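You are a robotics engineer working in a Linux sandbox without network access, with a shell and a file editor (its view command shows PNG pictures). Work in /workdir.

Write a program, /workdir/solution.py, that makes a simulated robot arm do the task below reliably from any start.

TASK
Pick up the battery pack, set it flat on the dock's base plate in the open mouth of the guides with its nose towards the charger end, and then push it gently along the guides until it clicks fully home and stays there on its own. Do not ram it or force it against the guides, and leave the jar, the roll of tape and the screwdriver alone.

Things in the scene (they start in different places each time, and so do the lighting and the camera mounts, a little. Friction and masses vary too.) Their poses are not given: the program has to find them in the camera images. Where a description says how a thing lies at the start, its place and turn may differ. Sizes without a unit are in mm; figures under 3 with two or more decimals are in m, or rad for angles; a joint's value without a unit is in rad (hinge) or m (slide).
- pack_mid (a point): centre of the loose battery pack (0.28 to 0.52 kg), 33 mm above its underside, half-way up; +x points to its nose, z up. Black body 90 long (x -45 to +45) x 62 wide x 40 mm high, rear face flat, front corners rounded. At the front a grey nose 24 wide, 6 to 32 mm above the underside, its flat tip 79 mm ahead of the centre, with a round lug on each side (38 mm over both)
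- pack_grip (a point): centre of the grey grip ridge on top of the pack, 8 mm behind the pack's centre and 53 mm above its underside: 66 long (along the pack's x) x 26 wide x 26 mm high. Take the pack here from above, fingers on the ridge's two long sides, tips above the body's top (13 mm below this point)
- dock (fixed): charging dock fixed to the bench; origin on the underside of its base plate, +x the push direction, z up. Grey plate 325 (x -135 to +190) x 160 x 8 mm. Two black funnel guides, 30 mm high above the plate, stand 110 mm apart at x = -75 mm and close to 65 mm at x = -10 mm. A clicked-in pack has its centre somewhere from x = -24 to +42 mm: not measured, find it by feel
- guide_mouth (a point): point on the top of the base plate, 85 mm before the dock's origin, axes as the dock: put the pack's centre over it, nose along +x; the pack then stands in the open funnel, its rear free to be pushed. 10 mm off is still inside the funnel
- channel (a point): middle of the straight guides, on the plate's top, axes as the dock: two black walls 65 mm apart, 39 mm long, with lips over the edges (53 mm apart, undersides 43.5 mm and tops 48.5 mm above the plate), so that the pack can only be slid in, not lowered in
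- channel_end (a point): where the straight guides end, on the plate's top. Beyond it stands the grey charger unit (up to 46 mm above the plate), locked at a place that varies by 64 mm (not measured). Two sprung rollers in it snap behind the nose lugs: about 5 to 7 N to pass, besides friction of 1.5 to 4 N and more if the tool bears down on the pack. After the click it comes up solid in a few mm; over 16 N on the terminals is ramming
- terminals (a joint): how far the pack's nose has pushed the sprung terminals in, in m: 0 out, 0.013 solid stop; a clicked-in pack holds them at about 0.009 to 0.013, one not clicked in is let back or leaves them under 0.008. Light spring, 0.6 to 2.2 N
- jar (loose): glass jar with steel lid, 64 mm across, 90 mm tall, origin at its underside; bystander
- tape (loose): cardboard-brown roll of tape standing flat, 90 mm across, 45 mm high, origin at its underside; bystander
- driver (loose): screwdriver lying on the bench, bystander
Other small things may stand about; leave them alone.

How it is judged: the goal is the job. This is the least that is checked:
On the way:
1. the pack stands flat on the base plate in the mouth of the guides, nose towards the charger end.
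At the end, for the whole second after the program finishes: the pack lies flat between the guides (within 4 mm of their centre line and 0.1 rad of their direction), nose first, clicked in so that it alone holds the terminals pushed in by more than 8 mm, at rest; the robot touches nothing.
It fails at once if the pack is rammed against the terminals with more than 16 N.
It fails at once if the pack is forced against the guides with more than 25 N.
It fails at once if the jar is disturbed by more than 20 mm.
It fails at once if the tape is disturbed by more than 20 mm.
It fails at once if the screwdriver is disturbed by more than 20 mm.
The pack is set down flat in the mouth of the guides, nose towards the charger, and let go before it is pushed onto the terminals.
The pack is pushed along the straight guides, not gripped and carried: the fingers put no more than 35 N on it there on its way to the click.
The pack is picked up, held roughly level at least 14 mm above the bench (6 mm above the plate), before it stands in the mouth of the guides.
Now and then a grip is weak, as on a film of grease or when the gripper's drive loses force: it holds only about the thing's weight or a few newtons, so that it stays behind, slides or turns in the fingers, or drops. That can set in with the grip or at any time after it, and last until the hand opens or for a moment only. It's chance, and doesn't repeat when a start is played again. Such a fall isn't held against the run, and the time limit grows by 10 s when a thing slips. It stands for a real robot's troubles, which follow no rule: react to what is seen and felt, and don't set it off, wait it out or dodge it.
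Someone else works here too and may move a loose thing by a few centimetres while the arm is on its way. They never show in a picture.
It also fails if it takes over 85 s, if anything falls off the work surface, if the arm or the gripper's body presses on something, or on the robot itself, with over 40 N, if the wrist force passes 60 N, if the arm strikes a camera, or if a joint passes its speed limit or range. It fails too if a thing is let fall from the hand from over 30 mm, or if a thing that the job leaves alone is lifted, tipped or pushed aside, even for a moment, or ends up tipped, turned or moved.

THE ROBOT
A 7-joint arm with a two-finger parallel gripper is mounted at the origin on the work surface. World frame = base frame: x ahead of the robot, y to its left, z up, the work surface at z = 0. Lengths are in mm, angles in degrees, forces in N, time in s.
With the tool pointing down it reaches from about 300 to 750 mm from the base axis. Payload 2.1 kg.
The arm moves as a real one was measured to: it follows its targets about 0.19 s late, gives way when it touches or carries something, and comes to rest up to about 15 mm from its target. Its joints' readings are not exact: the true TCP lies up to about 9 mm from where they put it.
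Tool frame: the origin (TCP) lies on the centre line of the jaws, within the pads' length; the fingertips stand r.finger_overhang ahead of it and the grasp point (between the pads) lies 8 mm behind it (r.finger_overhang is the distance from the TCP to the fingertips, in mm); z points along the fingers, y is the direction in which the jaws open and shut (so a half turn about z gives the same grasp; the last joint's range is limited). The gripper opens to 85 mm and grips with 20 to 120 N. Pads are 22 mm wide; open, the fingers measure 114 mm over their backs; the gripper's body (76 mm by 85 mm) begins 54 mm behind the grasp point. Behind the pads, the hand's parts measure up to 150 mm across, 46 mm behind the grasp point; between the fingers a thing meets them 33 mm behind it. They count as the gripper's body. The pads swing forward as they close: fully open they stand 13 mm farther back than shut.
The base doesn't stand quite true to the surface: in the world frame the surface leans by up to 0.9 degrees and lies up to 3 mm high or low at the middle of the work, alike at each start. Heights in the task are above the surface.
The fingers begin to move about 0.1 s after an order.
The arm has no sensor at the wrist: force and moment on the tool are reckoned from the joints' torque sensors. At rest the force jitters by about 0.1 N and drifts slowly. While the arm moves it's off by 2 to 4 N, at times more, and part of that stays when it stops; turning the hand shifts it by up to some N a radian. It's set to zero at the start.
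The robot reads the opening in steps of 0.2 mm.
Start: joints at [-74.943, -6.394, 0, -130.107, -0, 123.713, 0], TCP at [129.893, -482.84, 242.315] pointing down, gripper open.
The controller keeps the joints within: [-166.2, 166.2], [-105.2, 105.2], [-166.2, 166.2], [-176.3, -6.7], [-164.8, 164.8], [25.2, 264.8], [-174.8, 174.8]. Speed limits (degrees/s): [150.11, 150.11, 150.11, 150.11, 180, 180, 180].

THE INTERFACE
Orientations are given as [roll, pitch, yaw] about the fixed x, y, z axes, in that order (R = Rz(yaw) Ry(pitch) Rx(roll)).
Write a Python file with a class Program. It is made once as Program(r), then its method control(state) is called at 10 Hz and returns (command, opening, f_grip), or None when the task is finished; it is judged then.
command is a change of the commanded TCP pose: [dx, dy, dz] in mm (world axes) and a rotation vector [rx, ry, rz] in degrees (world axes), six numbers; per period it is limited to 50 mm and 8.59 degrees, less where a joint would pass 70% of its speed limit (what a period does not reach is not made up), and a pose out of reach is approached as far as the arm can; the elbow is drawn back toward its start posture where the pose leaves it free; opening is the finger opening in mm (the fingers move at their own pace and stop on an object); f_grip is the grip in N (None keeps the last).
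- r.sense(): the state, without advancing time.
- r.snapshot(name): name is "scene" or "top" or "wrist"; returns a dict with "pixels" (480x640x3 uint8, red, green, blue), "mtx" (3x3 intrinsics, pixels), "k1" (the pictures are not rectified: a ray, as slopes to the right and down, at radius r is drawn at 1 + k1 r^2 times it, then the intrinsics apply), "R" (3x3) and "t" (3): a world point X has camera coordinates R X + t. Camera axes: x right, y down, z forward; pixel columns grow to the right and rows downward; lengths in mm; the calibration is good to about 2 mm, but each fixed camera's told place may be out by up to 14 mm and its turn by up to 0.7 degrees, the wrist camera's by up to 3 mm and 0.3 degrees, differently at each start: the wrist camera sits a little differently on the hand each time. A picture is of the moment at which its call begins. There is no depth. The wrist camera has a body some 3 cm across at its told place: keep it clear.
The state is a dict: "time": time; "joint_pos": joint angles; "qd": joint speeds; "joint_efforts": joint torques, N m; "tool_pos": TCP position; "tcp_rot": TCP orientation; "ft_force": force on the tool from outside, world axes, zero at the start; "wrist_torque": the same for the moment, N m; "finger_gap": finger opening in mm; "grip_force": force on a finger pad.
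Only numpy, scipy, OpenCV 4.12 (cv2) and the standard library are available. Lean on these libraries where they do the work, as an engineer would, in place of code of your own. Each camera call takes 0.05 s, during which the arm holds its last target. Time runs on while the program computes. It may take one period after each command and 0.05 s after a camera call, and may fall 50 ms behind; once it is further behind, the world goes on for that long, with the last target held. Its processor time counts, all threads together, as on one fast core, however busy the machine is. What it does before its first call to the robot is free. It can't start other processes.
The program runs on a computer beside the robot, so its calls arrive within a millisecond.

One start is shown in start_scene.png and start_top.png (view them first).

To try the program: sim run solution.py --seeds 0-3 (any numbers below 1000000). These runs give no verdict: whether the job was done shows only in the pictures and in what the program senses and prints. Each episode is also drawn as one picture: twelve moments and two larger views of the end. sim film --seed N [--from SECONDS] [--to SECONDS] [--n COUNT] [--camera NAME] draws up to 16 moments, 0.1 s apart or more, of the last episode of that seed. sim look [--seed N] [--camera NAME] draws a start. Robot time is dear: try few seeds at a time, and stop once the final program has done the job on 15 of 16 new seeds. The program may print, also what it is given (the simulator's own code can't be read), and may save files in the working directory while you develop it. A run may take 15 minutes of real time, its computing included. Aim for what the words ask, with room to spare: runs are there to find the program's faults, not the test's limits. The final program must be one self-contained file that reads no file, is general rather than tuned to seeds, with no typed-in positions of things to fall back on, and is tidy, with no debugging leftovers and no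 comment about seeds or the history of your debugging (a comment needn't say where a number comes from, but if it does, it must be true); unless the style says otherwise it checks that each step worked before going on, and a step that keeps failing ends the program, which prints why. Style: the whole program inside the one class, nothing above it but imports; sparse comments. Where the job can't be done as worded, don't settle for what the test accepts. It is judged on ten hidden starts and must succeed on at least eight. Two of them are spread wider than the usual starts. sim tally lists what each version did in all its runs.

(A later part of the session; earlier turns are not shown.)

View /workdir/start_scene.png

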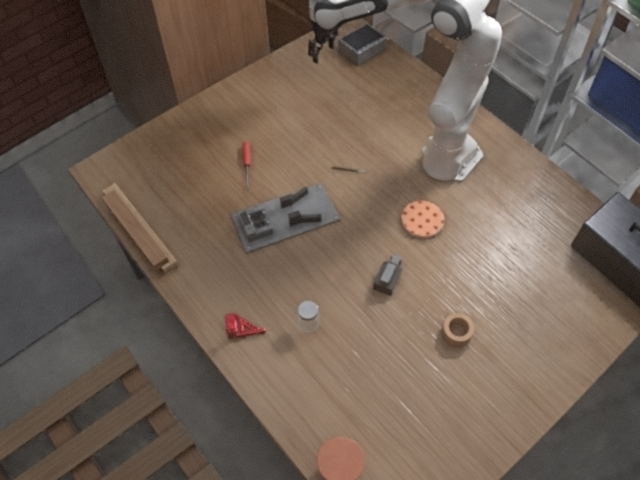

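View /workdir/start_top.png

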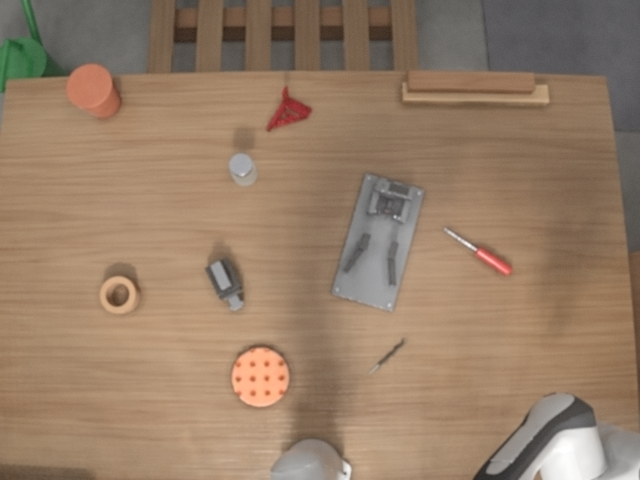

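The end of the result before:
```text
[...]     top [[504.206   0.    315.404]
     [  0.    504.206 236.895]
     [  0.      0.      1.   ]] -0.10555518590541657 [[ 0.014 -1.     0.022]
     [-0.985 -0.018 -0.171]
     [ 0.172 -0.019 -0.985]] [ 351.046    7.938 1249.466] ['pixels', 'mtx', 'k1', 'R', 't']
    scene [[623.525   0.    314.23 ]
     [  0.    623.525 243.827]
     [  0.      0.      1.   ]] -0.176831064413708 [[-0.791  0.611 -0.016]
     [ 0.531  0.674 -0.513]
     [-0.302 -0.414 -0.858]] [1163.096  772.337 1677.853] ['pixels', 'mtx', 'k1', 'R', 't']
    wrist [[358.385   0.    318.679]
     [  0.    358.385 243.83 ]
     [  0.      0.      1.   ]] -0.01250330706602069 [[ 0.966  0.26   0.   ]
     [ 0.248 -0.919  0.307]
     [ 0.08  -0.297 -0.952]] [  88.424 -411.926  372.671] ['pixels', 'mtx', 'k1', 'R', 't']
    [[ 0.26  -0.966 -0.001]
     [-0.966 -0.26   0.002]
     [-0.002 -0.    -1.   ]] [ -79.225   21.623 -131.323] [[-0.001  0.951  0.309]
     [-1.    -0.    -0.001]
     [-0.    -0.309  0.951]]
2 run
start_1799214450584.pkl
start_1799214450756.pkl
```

```bash
cd /workdir; cat > u.py <<'E'
import numpy as np, cv2, pickle, glob
np.set_printoptions(precision=2,suppress=True,linewidth=170)
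def proj(c,X):
    P=X@np.asarray(c['R']).T+c['t']; u=P[...,:2]/P[...,2:]
    u=u*(1+c['k1']*(u**2).sum(-1,keepdims=True)); K=np.asarray(c['mtx'])
    return u*[K[0,0],K[1,1]]+K[:2,2]
def ortho(c,z,x0,x1,y0,y1,s):
    X,Y=np.meshgrid(np.arange(x0,x1,s),np.arange(y0,y1,s),indexing='ij')
    m=proj(c,np.stack([X,Y,X*0+z],-1)).astype(np.float32)
    return cv2.remap(c['pixels'],m[...,0],m[...,1],cv2.INTER_CUBIC)
E
python3 -c "
from u import *
o=[]
for f in sorted(glob.glob('d/start*')):
    D=pickle.load(open(f,'rb'))
    o.append(np.hstack([ortho(D[n],8,250,900,-450,550,1) for n in ('top','scene')]))
cv2.imwrite('m1.png',np.vstack(o)[...,::-1])"
```

View /workdir/m1.png

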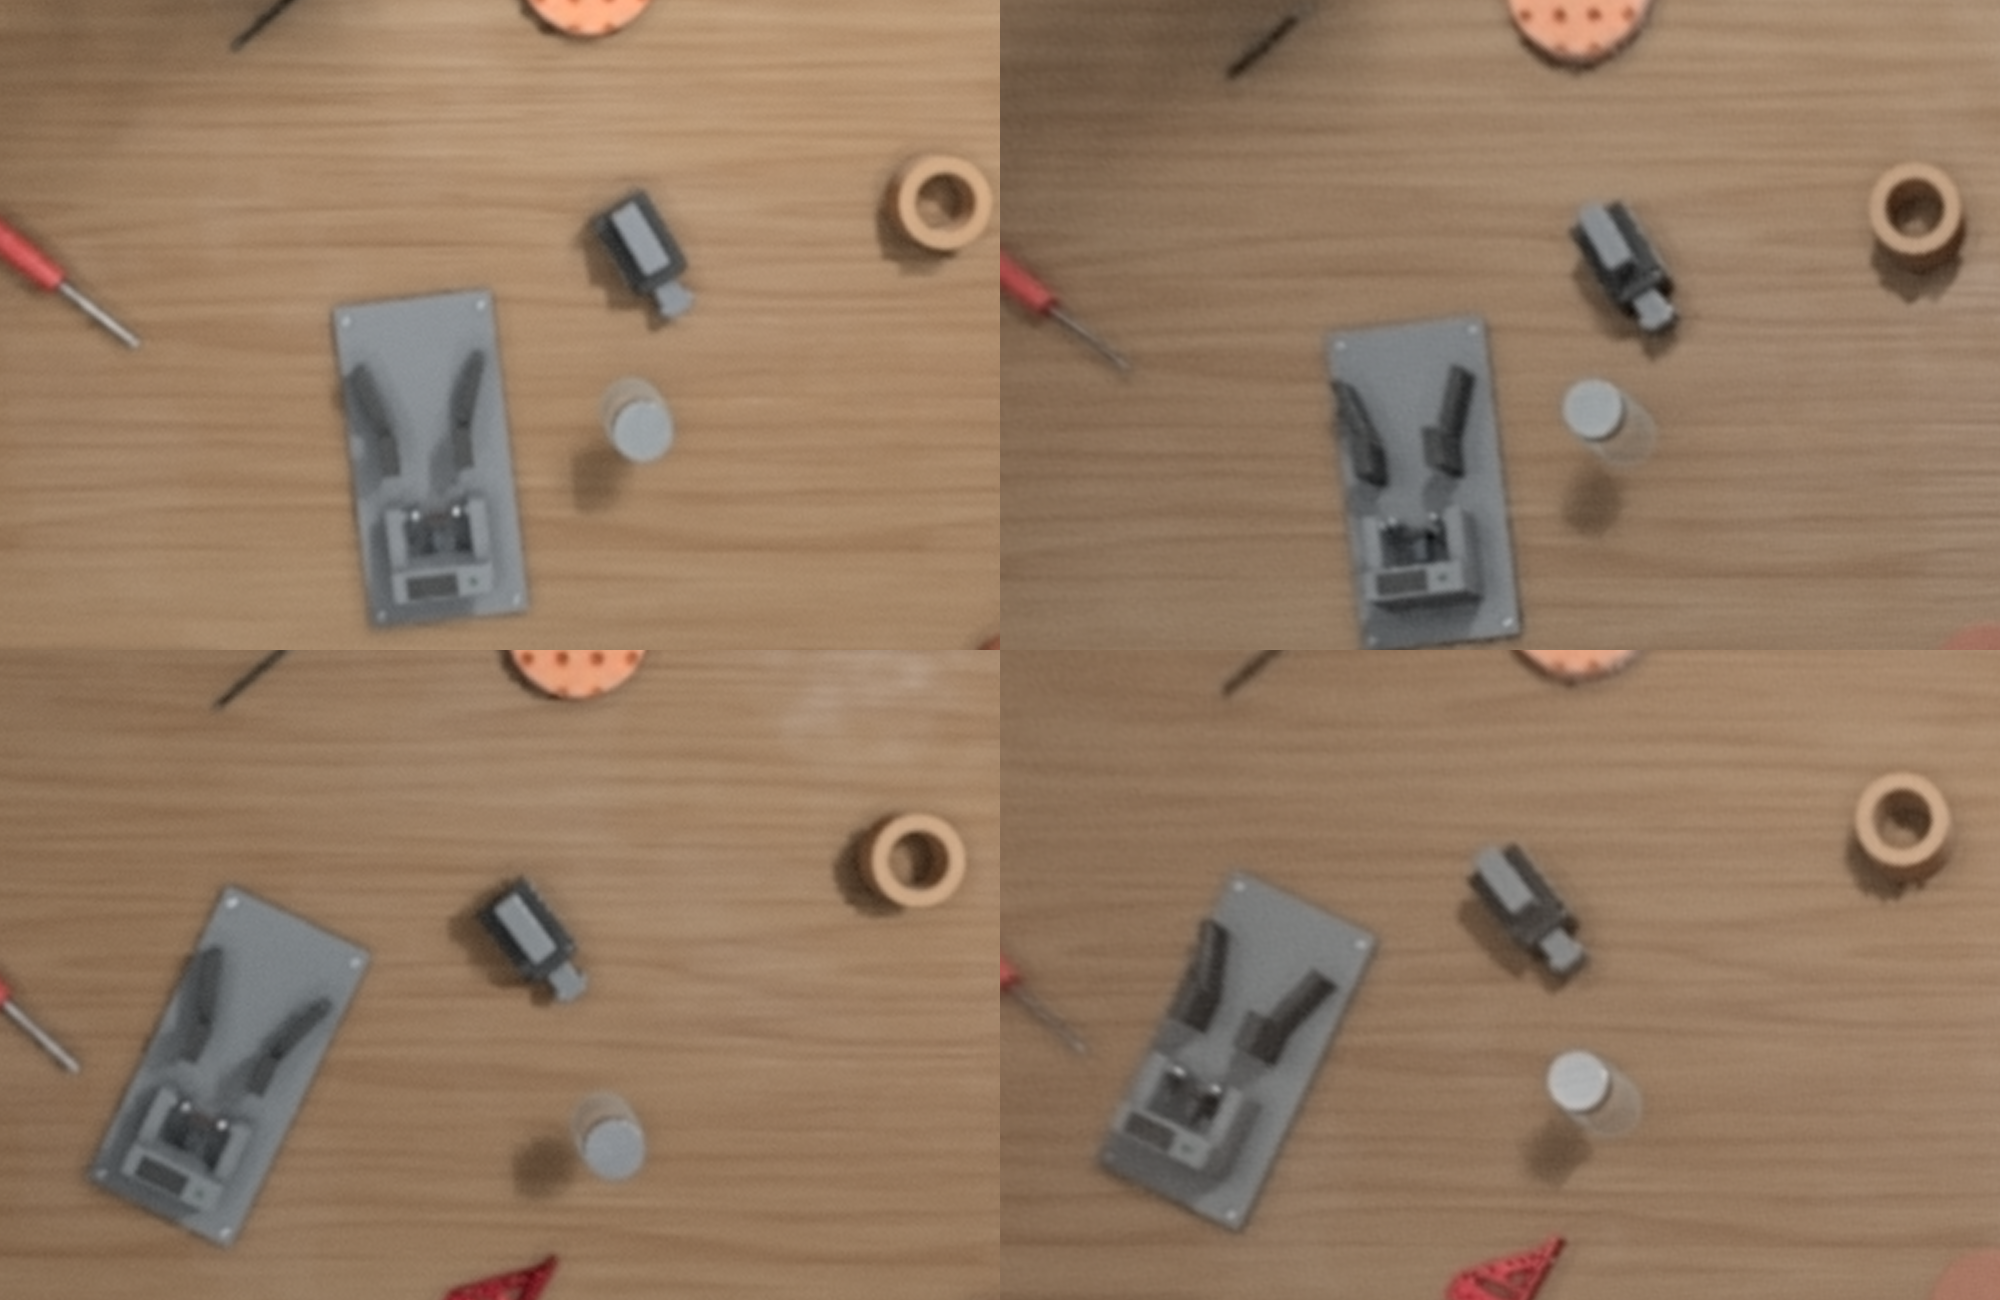

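```bash
cd /workdir; cat > p1.py <<'E'
import numpy as np, pickle, time
from scipy.spatial.transform import Rotation as Rot
class Program:
    def __init__(s,r):
        s.r=r; np.set_printoptions(precision=2,suppress=True,linewidth=170)
        s.st=r.sense(); s.p=np.array([129.893,-482.84,242.315]); s.R=Rot.from_euler('xyz',[180,0,-74.943],degrees=True)
        s.open=85; s.g=s.run(); s.log=[]; s.im=[]
    def control(s,st):
        s.st=st; s.log.append(dict(st,cp=s.p.copy(),cR=s.R.as_matrix()))
        c=next(s.g,None)
        if c is None:
            pickle.dump((s.log,s.im),open('d/p1.pkl','wb')); return None
        return c,s.open,40
    def step(s,p,R):
        d=np.r_[p-s.p,(R*s.R.inv()).as_rotvec(degrees=True)]; s.p=np.array(p,float); s.R=R; return d
    def move(s,p,yaw,T,wait=1.0,pitch=0):
        R=Rot.from_euler('xyz',[180,pitch,yaw],degrees=True); p0,R0=s.p,s.R; rv=(R*R0.inv()).as_rotvec(); n=int(T*10)
        for i in range(1,n+1):
            u=i/n; u=u*u*(3-2*u)
            yield s.step(p0+(np.array(p)-p0)*u,Rot.from_rotvec(rv*u)*R0)
        for i in range(int(wait*10)): yield np.zeros(6)
        st=s.st; print(round(st['time'],1),s.p,st['tool_pos']-s.p,st['tcp_rot'],yaw,st['ft_force'],st['joint_pos'])
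    def snap(s): s.im.append((s.r.snapshot('wrist'),s.st))
    def run(s):
        a=np.radians(-24); e=np.array([np.cos(a),np.sin(a),0]); c=np.array([662,-220,0.]); z=np.array([0,0,1.])
        yield from s.move(c-e*40+z*200,-24,3); s.snap()
        yield from s.move(c-e*20+z*120,-24,1.2); s.snap()
        yield from s.move(c+e*70+z*80,-24,1.2); s.snap()
        yield from s.move(c-e*110+z*110,-24,1.5); s.snap()
        yield from s.move(c-e*170+z*60,-24,1.2); s.snap()
        for v in (2,0.5):
            for i in range(20): yield s.step(s.p+e*v,s.R)
            for i in range(10): yield np.zeros(6)
        yield from s.move(c-e*110+z*170,-24,1.2,0)
        yield from s.move([535,75,170],33,2); s.snap()
        yield from s.move([535,75,110],33,1); s.snap()
E
sim run p1.py --seeds 0; python3 -c "
from u import *
L,I=pickle.load(open('d/p1.pkl','rb'))
I=[i[0]['pixels'] for i in I]; I+= [I[0]*0]*2
cv2.imwrite('m1.png',np.vstack([np.hstack(I[k:k+3]) for k in (0,3,6)])[...,::-1])
for l in L[:42:2]+L[120:195]: print(round(l['time'],1),l['cp'],l['tool_pos']-l['cp'],l['ft_force'],l['wrist_torque'])
"
```

View /workdir/m1.png

```text
seed 0: ran (26.95 s)
  peaks (forces smoothed over 0.04 s; joint_speed as a share of its limit): {'wrist_N': 0.62, 'joint_speed': 0.35}
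  printed:
    4.0 [ 625.46 -203.73  200.  ] [-0.91 -1.28 -4.94] [179.54  -0.85 -24.5 ] -24 [-5.1   0.01 -0.47] [-28.35  22.55  11.76 -99.48  -5.97 122.26  10.15]
    6.2 [ 643.73 -211.87  120.  ] [-6.94  0.73 -2.3 ] [179.42   0.73 -24.48] -24 [-4.2  -0.7  -0.73] [-22.21  31.18   4.64 -97.1   -3.64 127.36   8.48]
    8.5 [ 725.95 -248.47   80.  ] [-1.93 -0.85 -2.55] [179.76  -0.68 -24.56] -24 [-3.88 -0.17 -0.25] [-20.24  51.99   2.02 -67.46  -2.19 120.07   6.65]
    11.1 [ 561.51 -175.26  110.  ] [ 1.47 -2.5  -6.16] [179.57   0.98 -23.2 ] -24 [-3.61 -0.59 -0.05] [ -18.91   20.16    1.53 -117.19   -1.24  136.31    6.64]
    13.3 [ 506.7  -150.85   60.  ] [ 1.72 -2.33 -7.08] [179.66   1.01 -23.14] -24 [-2.97 -0.47 -0.29] [ -18.04   18.09    1.28 -130.33   -1.16  147.36    7.3 ]
    20.6 [ 561.51 -175.26  170.  ] [  2.75  -2.34 -14.4 ] [179.49  -0.87 -23.84] -24 [-3.26 -1.04 -0.84] [ -18.01   14.44    0.76 -117.41   -1.08  132.65    7.3 ]
    23.6 [535.  75. 170.] [ 2.11  1.1  -6.06] [-179.24    0.94   32.22] 33 [-5.57 -4.8   0.03] [  -0.55    7.46    8.62 -125.48   -1.08  131.68  -23.48]
    25.6 [535.  75. 110.] [-2.38  0.23 -2.13] [-179.41    0.72   32.21] 33 [-6.35 -4.31  0.16] [   3.59   12.29    4.38 -128.58   -1.08  139.93  -23.5 ]
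seed 0 drawn, picture: /workdir/pics/film_3_0.png
1 run
0.0 [ 129.89 -482.84  242.31] [-0.08  0.3  -1.14] [0. 0. 0.] [-0. -0. -0.]
0.2 [ 136.21 -479.28  241.78] [-6.37 -3.24 -0.6 ] [-0.29 -0.09 -0.1 ] [-0.01  0.04 -0.  ]
0.4 [ 153.97 -469.28  240.26] [-19.   -10.82  -0.15] [-1.28 -0.89  0.49] [-0.15  0.14 -0.04]
0.6 [ 181.43 -453.81  237.91] [-27.74 -17.33  -1.19] [-1.29 -0.65 -0.55] [-0.1   0.2  -0.02]
0.8 [ 216.82 -433.88  234.89] [-34.01 -22.16  -2.23] [-1.54  0.09 -0.42] [0.01 0.23 0.03]
1.0 [ 258.37 -410.48  231.34] [-38.45 -25.14  -1.61] [-2.1   0.06 -0.62] [0.01 0.36 0.03]
1.2 [ 304.33 -384.59  227.42] [-42.12 -26.14  -0.15] [-1.3   0.22 -0.93] [0.01 0.27 0.03]
1.4 [ 352.93 -357.22  223.27] [-46.75 -24.35   3.19] [-2.33  1.15 -0.45] [0.17 0.42 0.08]
1.6 [ 402.42 -329.35  219.04] [-51.58 -20.47   3.54] [-2.45  1.02 -1.2 ] [0.12 0.46 0.08]
1.8 [ 451.02 -301.98  214.89] [-52.11 -17.64   3.9 ] [-2.95 -0.97 -0.57] [-0.2   0.51  0.03]
2.0 [ 496.98 -276.09  210.97] [-50.19 -15.87   4.05] [-4.16  0.2  -1.4 ] [0.   0.81 0.13]
2.2 [ 538.53 -252.69  207.42] [-45.82 -14.76   3.28] [-4.63  0.69 -0.43] [0.11 0.83 0.18]
2.4 [ 573.92 -232.76  204.4 ] [-38.33 -12.92   1.73] [-3.96 -0.05 -1.1 ] [-0.06  0.79  0.14]
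2.6 [ 601.38 -217.29  202.06] [-30.31  -8.7    0.01] [-4.   -0.77 -1.3 ] [-0.17  0.79  0.13]
2.8 [ 619.14 -207.29  200.54] [-20.51  -2.65  -1.06] [-4.07 -1.12 -0.69] [-0.24  0.82  0.13]
3.0 [ 625.46 -203.73  200.  ] [-8.97  2.7  -2.65] [-3.98 -0.46 -1.  ] [-0.11  0.79  0.16]
3.2 [ 625.46 -203.73  200.  ] [-1.67  4.23 -4.14] [-4.21 -1.13 -0.74] [-0.22  0.81  0.13]
3.4 [ 625.46 -203.73  200.  ] [-1.01  1.68 -4.16] [-5.02 -0.58 -0.07] [-0.1   0.9   0.18]
3.6 [ 625.46 -203.73  200.  ] [-0.96  0.02 -4.26] [-5.3   0.16 -0.58] [0.03 0.97 0.21]
3.8 [ 625.46 -203.73  200.  ] [-0.99 -0.88 -4.65] [-4.85 -0.21 -0.78] [-0.04  0.9   0.17]
4.0 [ 625.46 -203.73  200.  ] [-0.91 -1.28 -4.94] [-5.1   0.01 -0.47] [0.01 0.93 0.18]
12.2 [ 507.78 -151.33   60.98] [10.32 -5.49 -2.59] [-4.05 -0.34 -0.22] [-0.05  0.69  0.16]
12.3 [ 506.7  -150.85   60.  ] [ 6.65 -3.94 -5.4 ] [-4.65 -0.04 -0.32] [-0.    0.77  0.17]
12.4 [ 506.7  -150.85   60.  ] [ 3.45 -2.62 -7.68] [-4.89 -0.66 -0.15] [-0.1   0.81  0.16]
12.5 [ 506.7  -150.85   60.  ] [ 1.91 -2.1  -8.41] [-3.05 -0.6  -0.06] [-0.09  0.52  0.1 ]
12.6 [ 506.7  -150.85   60.  ] [ 1.54 -2.09 -8.1 ] [-2.97 -0.37 -0.13] [-0.05  0.52  0.11]
12.7 [ 506.7  -150.85   60.  ] [ 1.67 -2.26 -7.5 ] [-3.26 -0.42 -0.34] [-0.07  0.58  0.11]
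12.8 [ 506.7  -150.85   60.  ] [ 1.82 -2.39 -7.1 ] [-2.94  0.09 -0.4 ] [0.01 0.53 0.12]
12.9 [ 506.7  -150.85   60.  ] [ 1.84 -2.41 -6.99] [-3.01 -0.16 -0.27] [-0.04  0.55  0.11]
13.0 [ 506.7  -150.85   60.  ] [ 1.79 -2.38 -7.02] [-2.91 -0.29 -0.24] [-0.05  0.52  0.11]
13.1 [ 506.7  -150.85   60.  ] [ 1.74 -2.35 -7.06] [-2.84 -0.25 -0.29] [-0.04  0.5   0.11]
13.2 [ 506.7  -150.85   60.  ] [ 1.72 -2.34 -7.08] [-2.88 -0.31 -0.11] [-0.04  0.51  0.12]
13.3 [ 506.7  -150.85   60.  ] [ 1.72 -2.33 -7.08] [-2.97 -0.47 -0.29] [-0.07  0.51  0.1 ]
13.4 [ 508.52 -151.67   60.  ] [-0.11 -1.52 -7.08] [-3.14 -0.34 -0.18] [-0.05  0.55  0.12]
13.6 [ 510.35 -152.48   60.  ] [-1.96 -0.76 -7.09] [-3.14 -0.22 -0.22] [-0.03  0.55  0.12]
13.7 [ 512.18 -153.3    60.  ] [-3.82 -0.14 -7.08] [-3.18 -0.77 -0.48] [-0.14  0.56  0.1 ]
13.8 [ 514.01 -154.11   60.  ] [-5.64  0.41 -7.05] [-2.82 -0.61 -0.51] [-0.11  0.49  0.09]
13.8 [ 515.83 -154.92   60.  ] [-7.06  0.82 -6.72] [-3.52 -0.28  0.03] [-0.03  0.6   0.13]
13.9 [ 517.66 -155.74   60.  ] [-7.69  1.03 -5.87] [-5.33 -0.01 -0.22] [-0.    0.92  0.2 ]
14.1 [ 519.49 -156.55   60.  ] [-7.88  1.11 -4.73] [-4.65  0.42 -0.54] [0.06 0.8  0.19]
14.2 [ 521.31 -157.36   60.  ] [-7.98  1.18 -3.52] [-4.83  0.18 -0.75] [0.01 0.86 0.19]
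14.2 [ 523.14 -158.18   60.  ] [-8.13  1.26 -2.33] [-4.85 -0.1  -0.4 ] [-0.01  0.87  0.19]
14.3 [ 524.97 -158.99   60.  ] [-8.31  1.35 -1.2 ] [-4.68 -0.38 -0.86] [-0.08  0.85  0.17]
14.4 [ 526.8 -159.8   60. ] [-8.38  1.41 -0.43] [-4.77 -1.04 -0.59] [-0.19  0.86  0.15]
14.6 [ 528.62 -160.62   60.  ] [-8.31  1.46 -0.16] [-5.4  -1.03 -0.53] [-0.18  0.98  0.18]
14.7 [ 530.45 -161.43   60.  ] [-8.14  1.46 -0.27] [-4.6  -0.77 -1.42] [-0.15  0.87  0.15]
14.8 [ 532.28 -162.24   60.  ] [-7.9   1.43 -0.55] [-4.89 -0.59 -1.18] [-0.11  0.89  0.17]
14.8 [ 534.1  -163.06   60.  ] [-7.59  1.37 -0.82] [-4.57 -0.69 -0.69] [-0.12  0.85  0.16]
14.9 [ 535.93 -163.87   60.  ] [-7.24  1.32 -1.02] [-4.54 -0.37 -0.59] [-0.05  0.83  0.16]
15.1 [ 537.76 -164.68   60.  ] [-6.89  1.26 -1.16] [-5.05 -0.89  0.11] [-0.11  0.9   0.18]
15.2 [ 539.58 -165.5    60.  ] [-6.52  1.2  -1.27] [-5.91 -0.88 -0.2 ] [-0.13  1.05  0.2 ]
15.2 [ 541.41 -166.31   60.  ] [-6.35  1.2  -1.37] [-4.89 -0.85  0.04] [-0.13  0.89  0.16]
15.3 [ 543.24 -167.12   60.  ] [-6.31  1.23 -1.42] [-4.8  -0.95 -0.73] [-0.15  0.89  0.15]
15.4 [ 543.24 -167.12   60.  ] [-4.47  0.46 -1.41] [-4.95 -0.6  -0.82] [-0.11  0.94  0.18]
15.6 [ 543.24 -167.12   60.  ] [-3.04 -0.13 -1.5 ] [-5.26 -1.39 -1.01] [-0.24  0.99  0.17]
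15.7 [ 543.24 -167.12   60.  ] [-2.37 -0.38 -1.71] [-4.05 -1.01 -0.97] [-0.17  0.78  0.12]
15.8 [ 543.24 -167.12   60.  ] [-2.17 -0.44 -1.9 ] [-3.81 -0.67 -0.78] [-0.09  0.74  0.13]
15.8 [ 543.24 -167.12   60.  ] [-2.17 -0.44 -1.97] [-4.13 -0.54 -0.8 ] [-0.1   0.78  0.13]
15.9 [ 543.24 -167.12   60.  ] [-2.17 -0.45 -1.96] [-4.1  -0.41 -0.8 ] [-0.07  0.77  0.14]
16.1 [ 543.24 -167.12   60.  ] [-2.17 -0.45 -1.96] [-4.15 -0.44 -0.82] [-0.06  0.78  0.15]
16.1 [ 543.24 -167.12   60.  ] [-2.16 -0.45 -1.95] [-4.12 -0.44 -0.85] [-0.07  0.78  0.15]
16.2 [ 543.24 -167.12   60.  ] [-2.16 -0.44 -1.96] [-4.11 -0.44 -0.82] [-0.07  0.79  0.15]
16.4 [ 543.24 -167.12   60.  ] [-2.16 -0.44 -1.95] [-4.18 -0.42 -0.75] [-0.06  0.78  0.15]
16.4 [ 543.7  -167.33   60.  ] [-2.61 -0.24 -1.95] [-4.14 -0.41 -0.85] [-0.08  0.77  0.14]
16.6 [ 544.15 -167.53   60.  ] [-2.99 -0.07 -1.88] [-4.03 -0.22 -0.87] [-0.05  0.75  0.14]
16.6 [ 544.61 -167.73   60.  ] [-3.18  0.02 -1.76] [-4.3  -0.02 -0.97] [-0.01  0.82  0.16]
16.8 [ 545.07 -167.94   60.  ] [-3.24  0.06 -1.66] [-4.63  0.05 -1.11] [-0.01  0.87  0.17]
16.9 [ 545.52 -168.14   60.  ] [-3.25  0.06 -1.62] [-4.44 -0.05 -1.  ] [-0.02  0.84  0.17]
16.9 [ 545.98 -168.34   60.  ] [-3.25  0.07 -1.64] [-4.2  -0.89 -1.26] [-0.17  0.82  0.13]
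17.1 [ 546.44 -168.55   60.  ] [-3.25  0.07 -1.66] [-4.18 -0.62 -0.48] [-0.08  0.78  0.14]
17.1 [ 546.89 -168.75   60.  ] [-3.25  0.08 -1.69] [-4.48 -0.59 -0.42] [-0.08  0.81  0.15]
17.2 [ 547.35 -168.95   60.  ] [-3.24  0.09 -1.71] [-4.71 -0.69 -0.66] [-0.12  0.86  0.15]
17.4 [ 547.81 -169.16   60.  ] [-3.24  0.11 -1.71] [-4.4  -0.98 -0.71] [-0.15  0.83  0.13]
17.4 [ 548.26 -169.36   60.  ] [-3.24  0.11 -1.7 ] [-4.84 -1.69 -0.88] [-0.3   0.9   0.13]
17.6 [ 548.72 -169.56   60.  ] [-3.22  0.12 -1.69] [-4.95 -1.9  -1.43] [-0.36  0.95  0.12]
17.6 [ 549.18 -169.77   60.  ] [-3.23  0.13 -1.7 ] [-5.32 -1.9  -2.11] [-0.37  1.04  0.14]
17.8 [ 549.63 -169.97   60.  ] [-3.23  0.14 -1.69] [-5.7  -0.96 -1.6 ] [-0.19  1.07  0.18]
17.9 [ 550.09 -170.17   60.  ] [-3.23  0.16 -1.7 ] [-5.6  -0.41 -1.54] [-0.1   1.06  0.19]
17.9 [ 550.55 -170.38   60.  ] [-3.22  0.17 -1.7 ] [-5.09 -0.6  -1.16] [-0.11  0.95  0.17]
18.1 [ 551.   -170.58   60.  ] [-3.22  0.18 -1.7 ] [-4.53 -0.53 -0.6 ] [-0.09  0.84  0.14]
18.1 [ 551.46 -170.78   60.  ] [-3.22  0.19 -1.7 ] [-4.39 -0.39 -0.71] [-0.06  0.83  0.16]
18.2 [ 551.92 -170.99   60.  ] [-3.22  0.2  -1.7 ] [-5.02 -0.72 -0.94] [-0.13  0.93  0.17]
18.4 [ 552.37 -171.19   60.  ] [-3.21  0.21 -1.7 ] [-4.68 -1.28 -1.12] [-0.23  0.88  0.13]
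18.4 [ 552.37 -171.19   60.  ] [-2.77  0.02 -1.7 ] [-4.66 -1.38 -0.45] [-0.22  0.85  0.13]
18.6 [ 552.37 -171.19   60.  ] [-2.4  -0.13 -1.73] [-4.43 -1.13 -0.06] [-0.17  0.82  0.13]
18.6 [ 552.37 -171.19   60.  ] [-2.23 -0.19 -1.79] [-4.53 -1.01 -0.3 ] [-0.16  0.84  0.14]
18.8 [ 552.37 -171.19   60.  ] [-2.19 -0.2  -1.85] [-4.72 -1.04 -0.46] [-0.17  0.86  0.15]
18.9 [ 552.37 -171.19   60.  ] [-2.18 -0.2  -1.86] [-4.66 -1.04 -0.41] [-0.16  0.86  0.14]
18.9 [ 552.37 -171.19   60.  ] [-2.18 -0.2  -1.86] [-4.6  -1.06 -0.43] [-0.17  0.85  0.13]
19.1 [ 552.37 -171.19   60.  ] [-2.18 -0.21 -1.86] [-4.54 -1.11 -0.43] [-0.17  0.85  0.13]
19.1 [ 552.37 -171.19   60.  ] [-2.17 -0.2  -1.86] [-4.53 -1.07 -0.44] [-0.17  0.85  0.14]
19.2 [ 552.37 -171.19   60.  ] [-2.18 -0.21 -1.86] [-4.59 -1.03 -0.42] [-0.16  0.85  0.14]
19.4 [ 552.37 -171.19   60.  ] [-2.18 -0.21 -1.86] [-4.64 -1.04 -0.46] [-0.17  0.87  0.14]
19.4 [ 552.55 -171.27   62.16] [-2.35 -0.13 -4.01] [-4.66 -1.03 -0.44] [-0.17  0.85  0.13]
19.6 [ 553.05 -171.49   68.15] [-2.7   0.04 -9.74] [-4.36 -0.57 -0.45] [-0.07  0.78  0.14]
19.6 [ 553.8  -171.83   77.19] [ -2.65   0.08 -17.63] [-4.51  0.12  0.1 ] [0.06 0.79 0.17]
```

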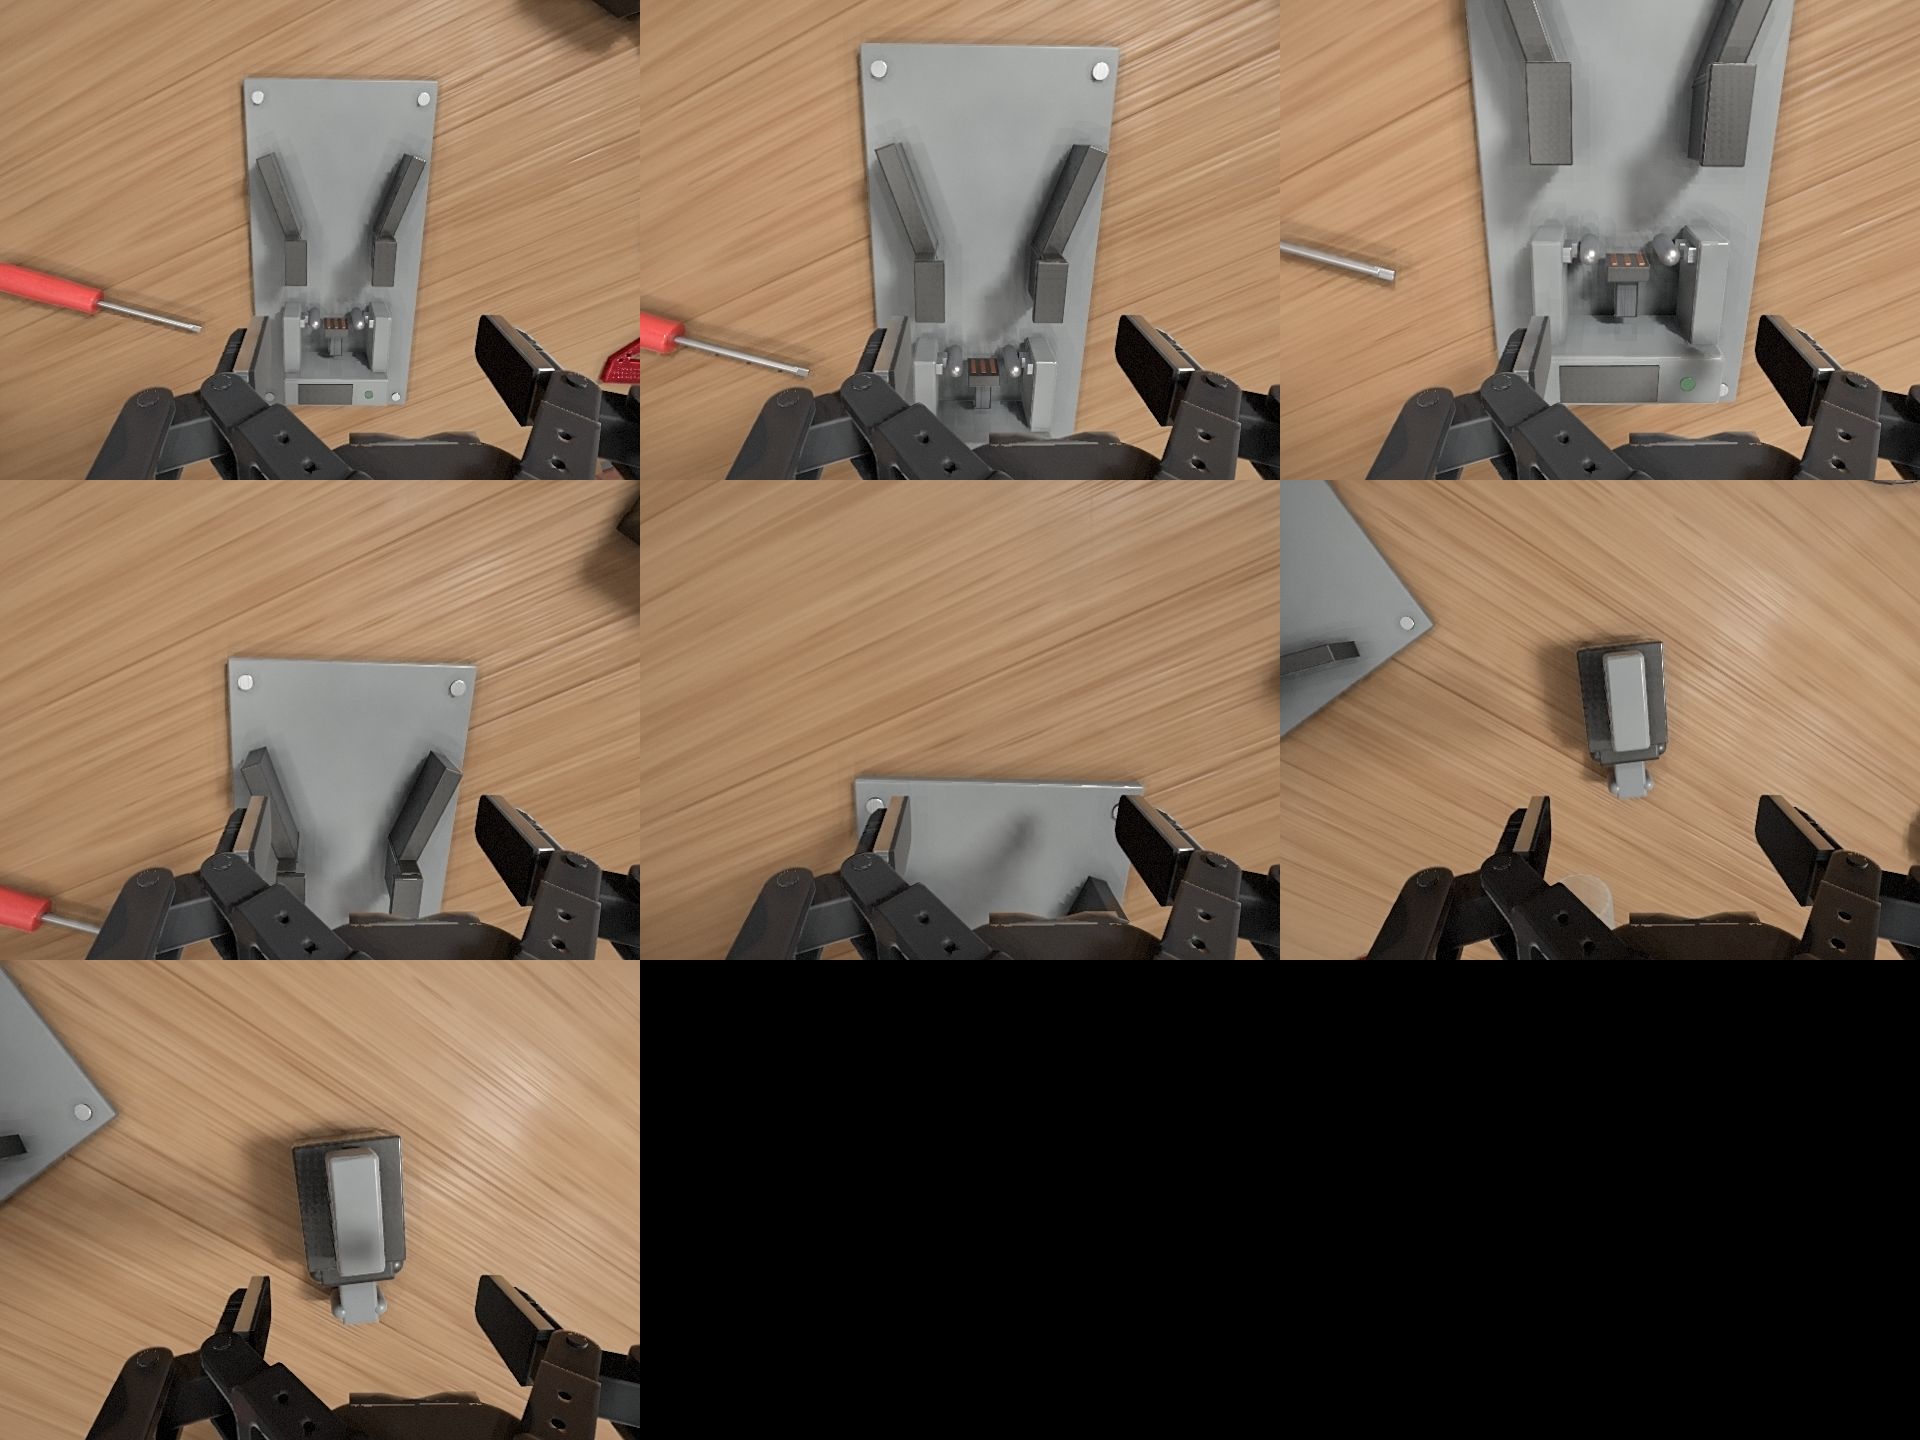

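```bash
cd /workdir; python3 -c "
from u import *
L,I=pickle.load(open('d/p1.pkl','rb'))
a=cv2.resize(I[6][0]['pixels'][150:380,260:440],None,fx=4,fy=4,interpolation=cv2.INTER_CUBIC)
b=cv2.resize(I[2][0]['pixels'][190:420,200:490],None,fx=4,fy=4,interpolation=cv2.INTER_CUBIC)
cv2.imwrite('m1.png',np.hstack([a,b])[...,::-1])
def ch(p):
    p=cv2.GaussianBlur(p.astype(np.float32),(0,0),0.8); return np.clip(((p[...,0]-p[...,2])/(p[...,0]+p[...,2]+10)+0.1)*600,0,255)
o=[ch(I[k][0]['pixels']) for k in (0,1,6)]+[ch(cv2.imread(f'pics/look_{i}.png')[...,::-1]) for i in (3,4,10)]
cv2.imwrite('m2.png',np.vstack([np.hstack(o[:3]),np.hstack(o[3:])]))
"
```

View /workdir/m1.png

View /workdir/m2.png

```text
[ WARN:0@0.168] global loadsave.cpp:1063 imwrite_ Unsupported depth image for selected encoder is fallbacked to CV_8U.
```

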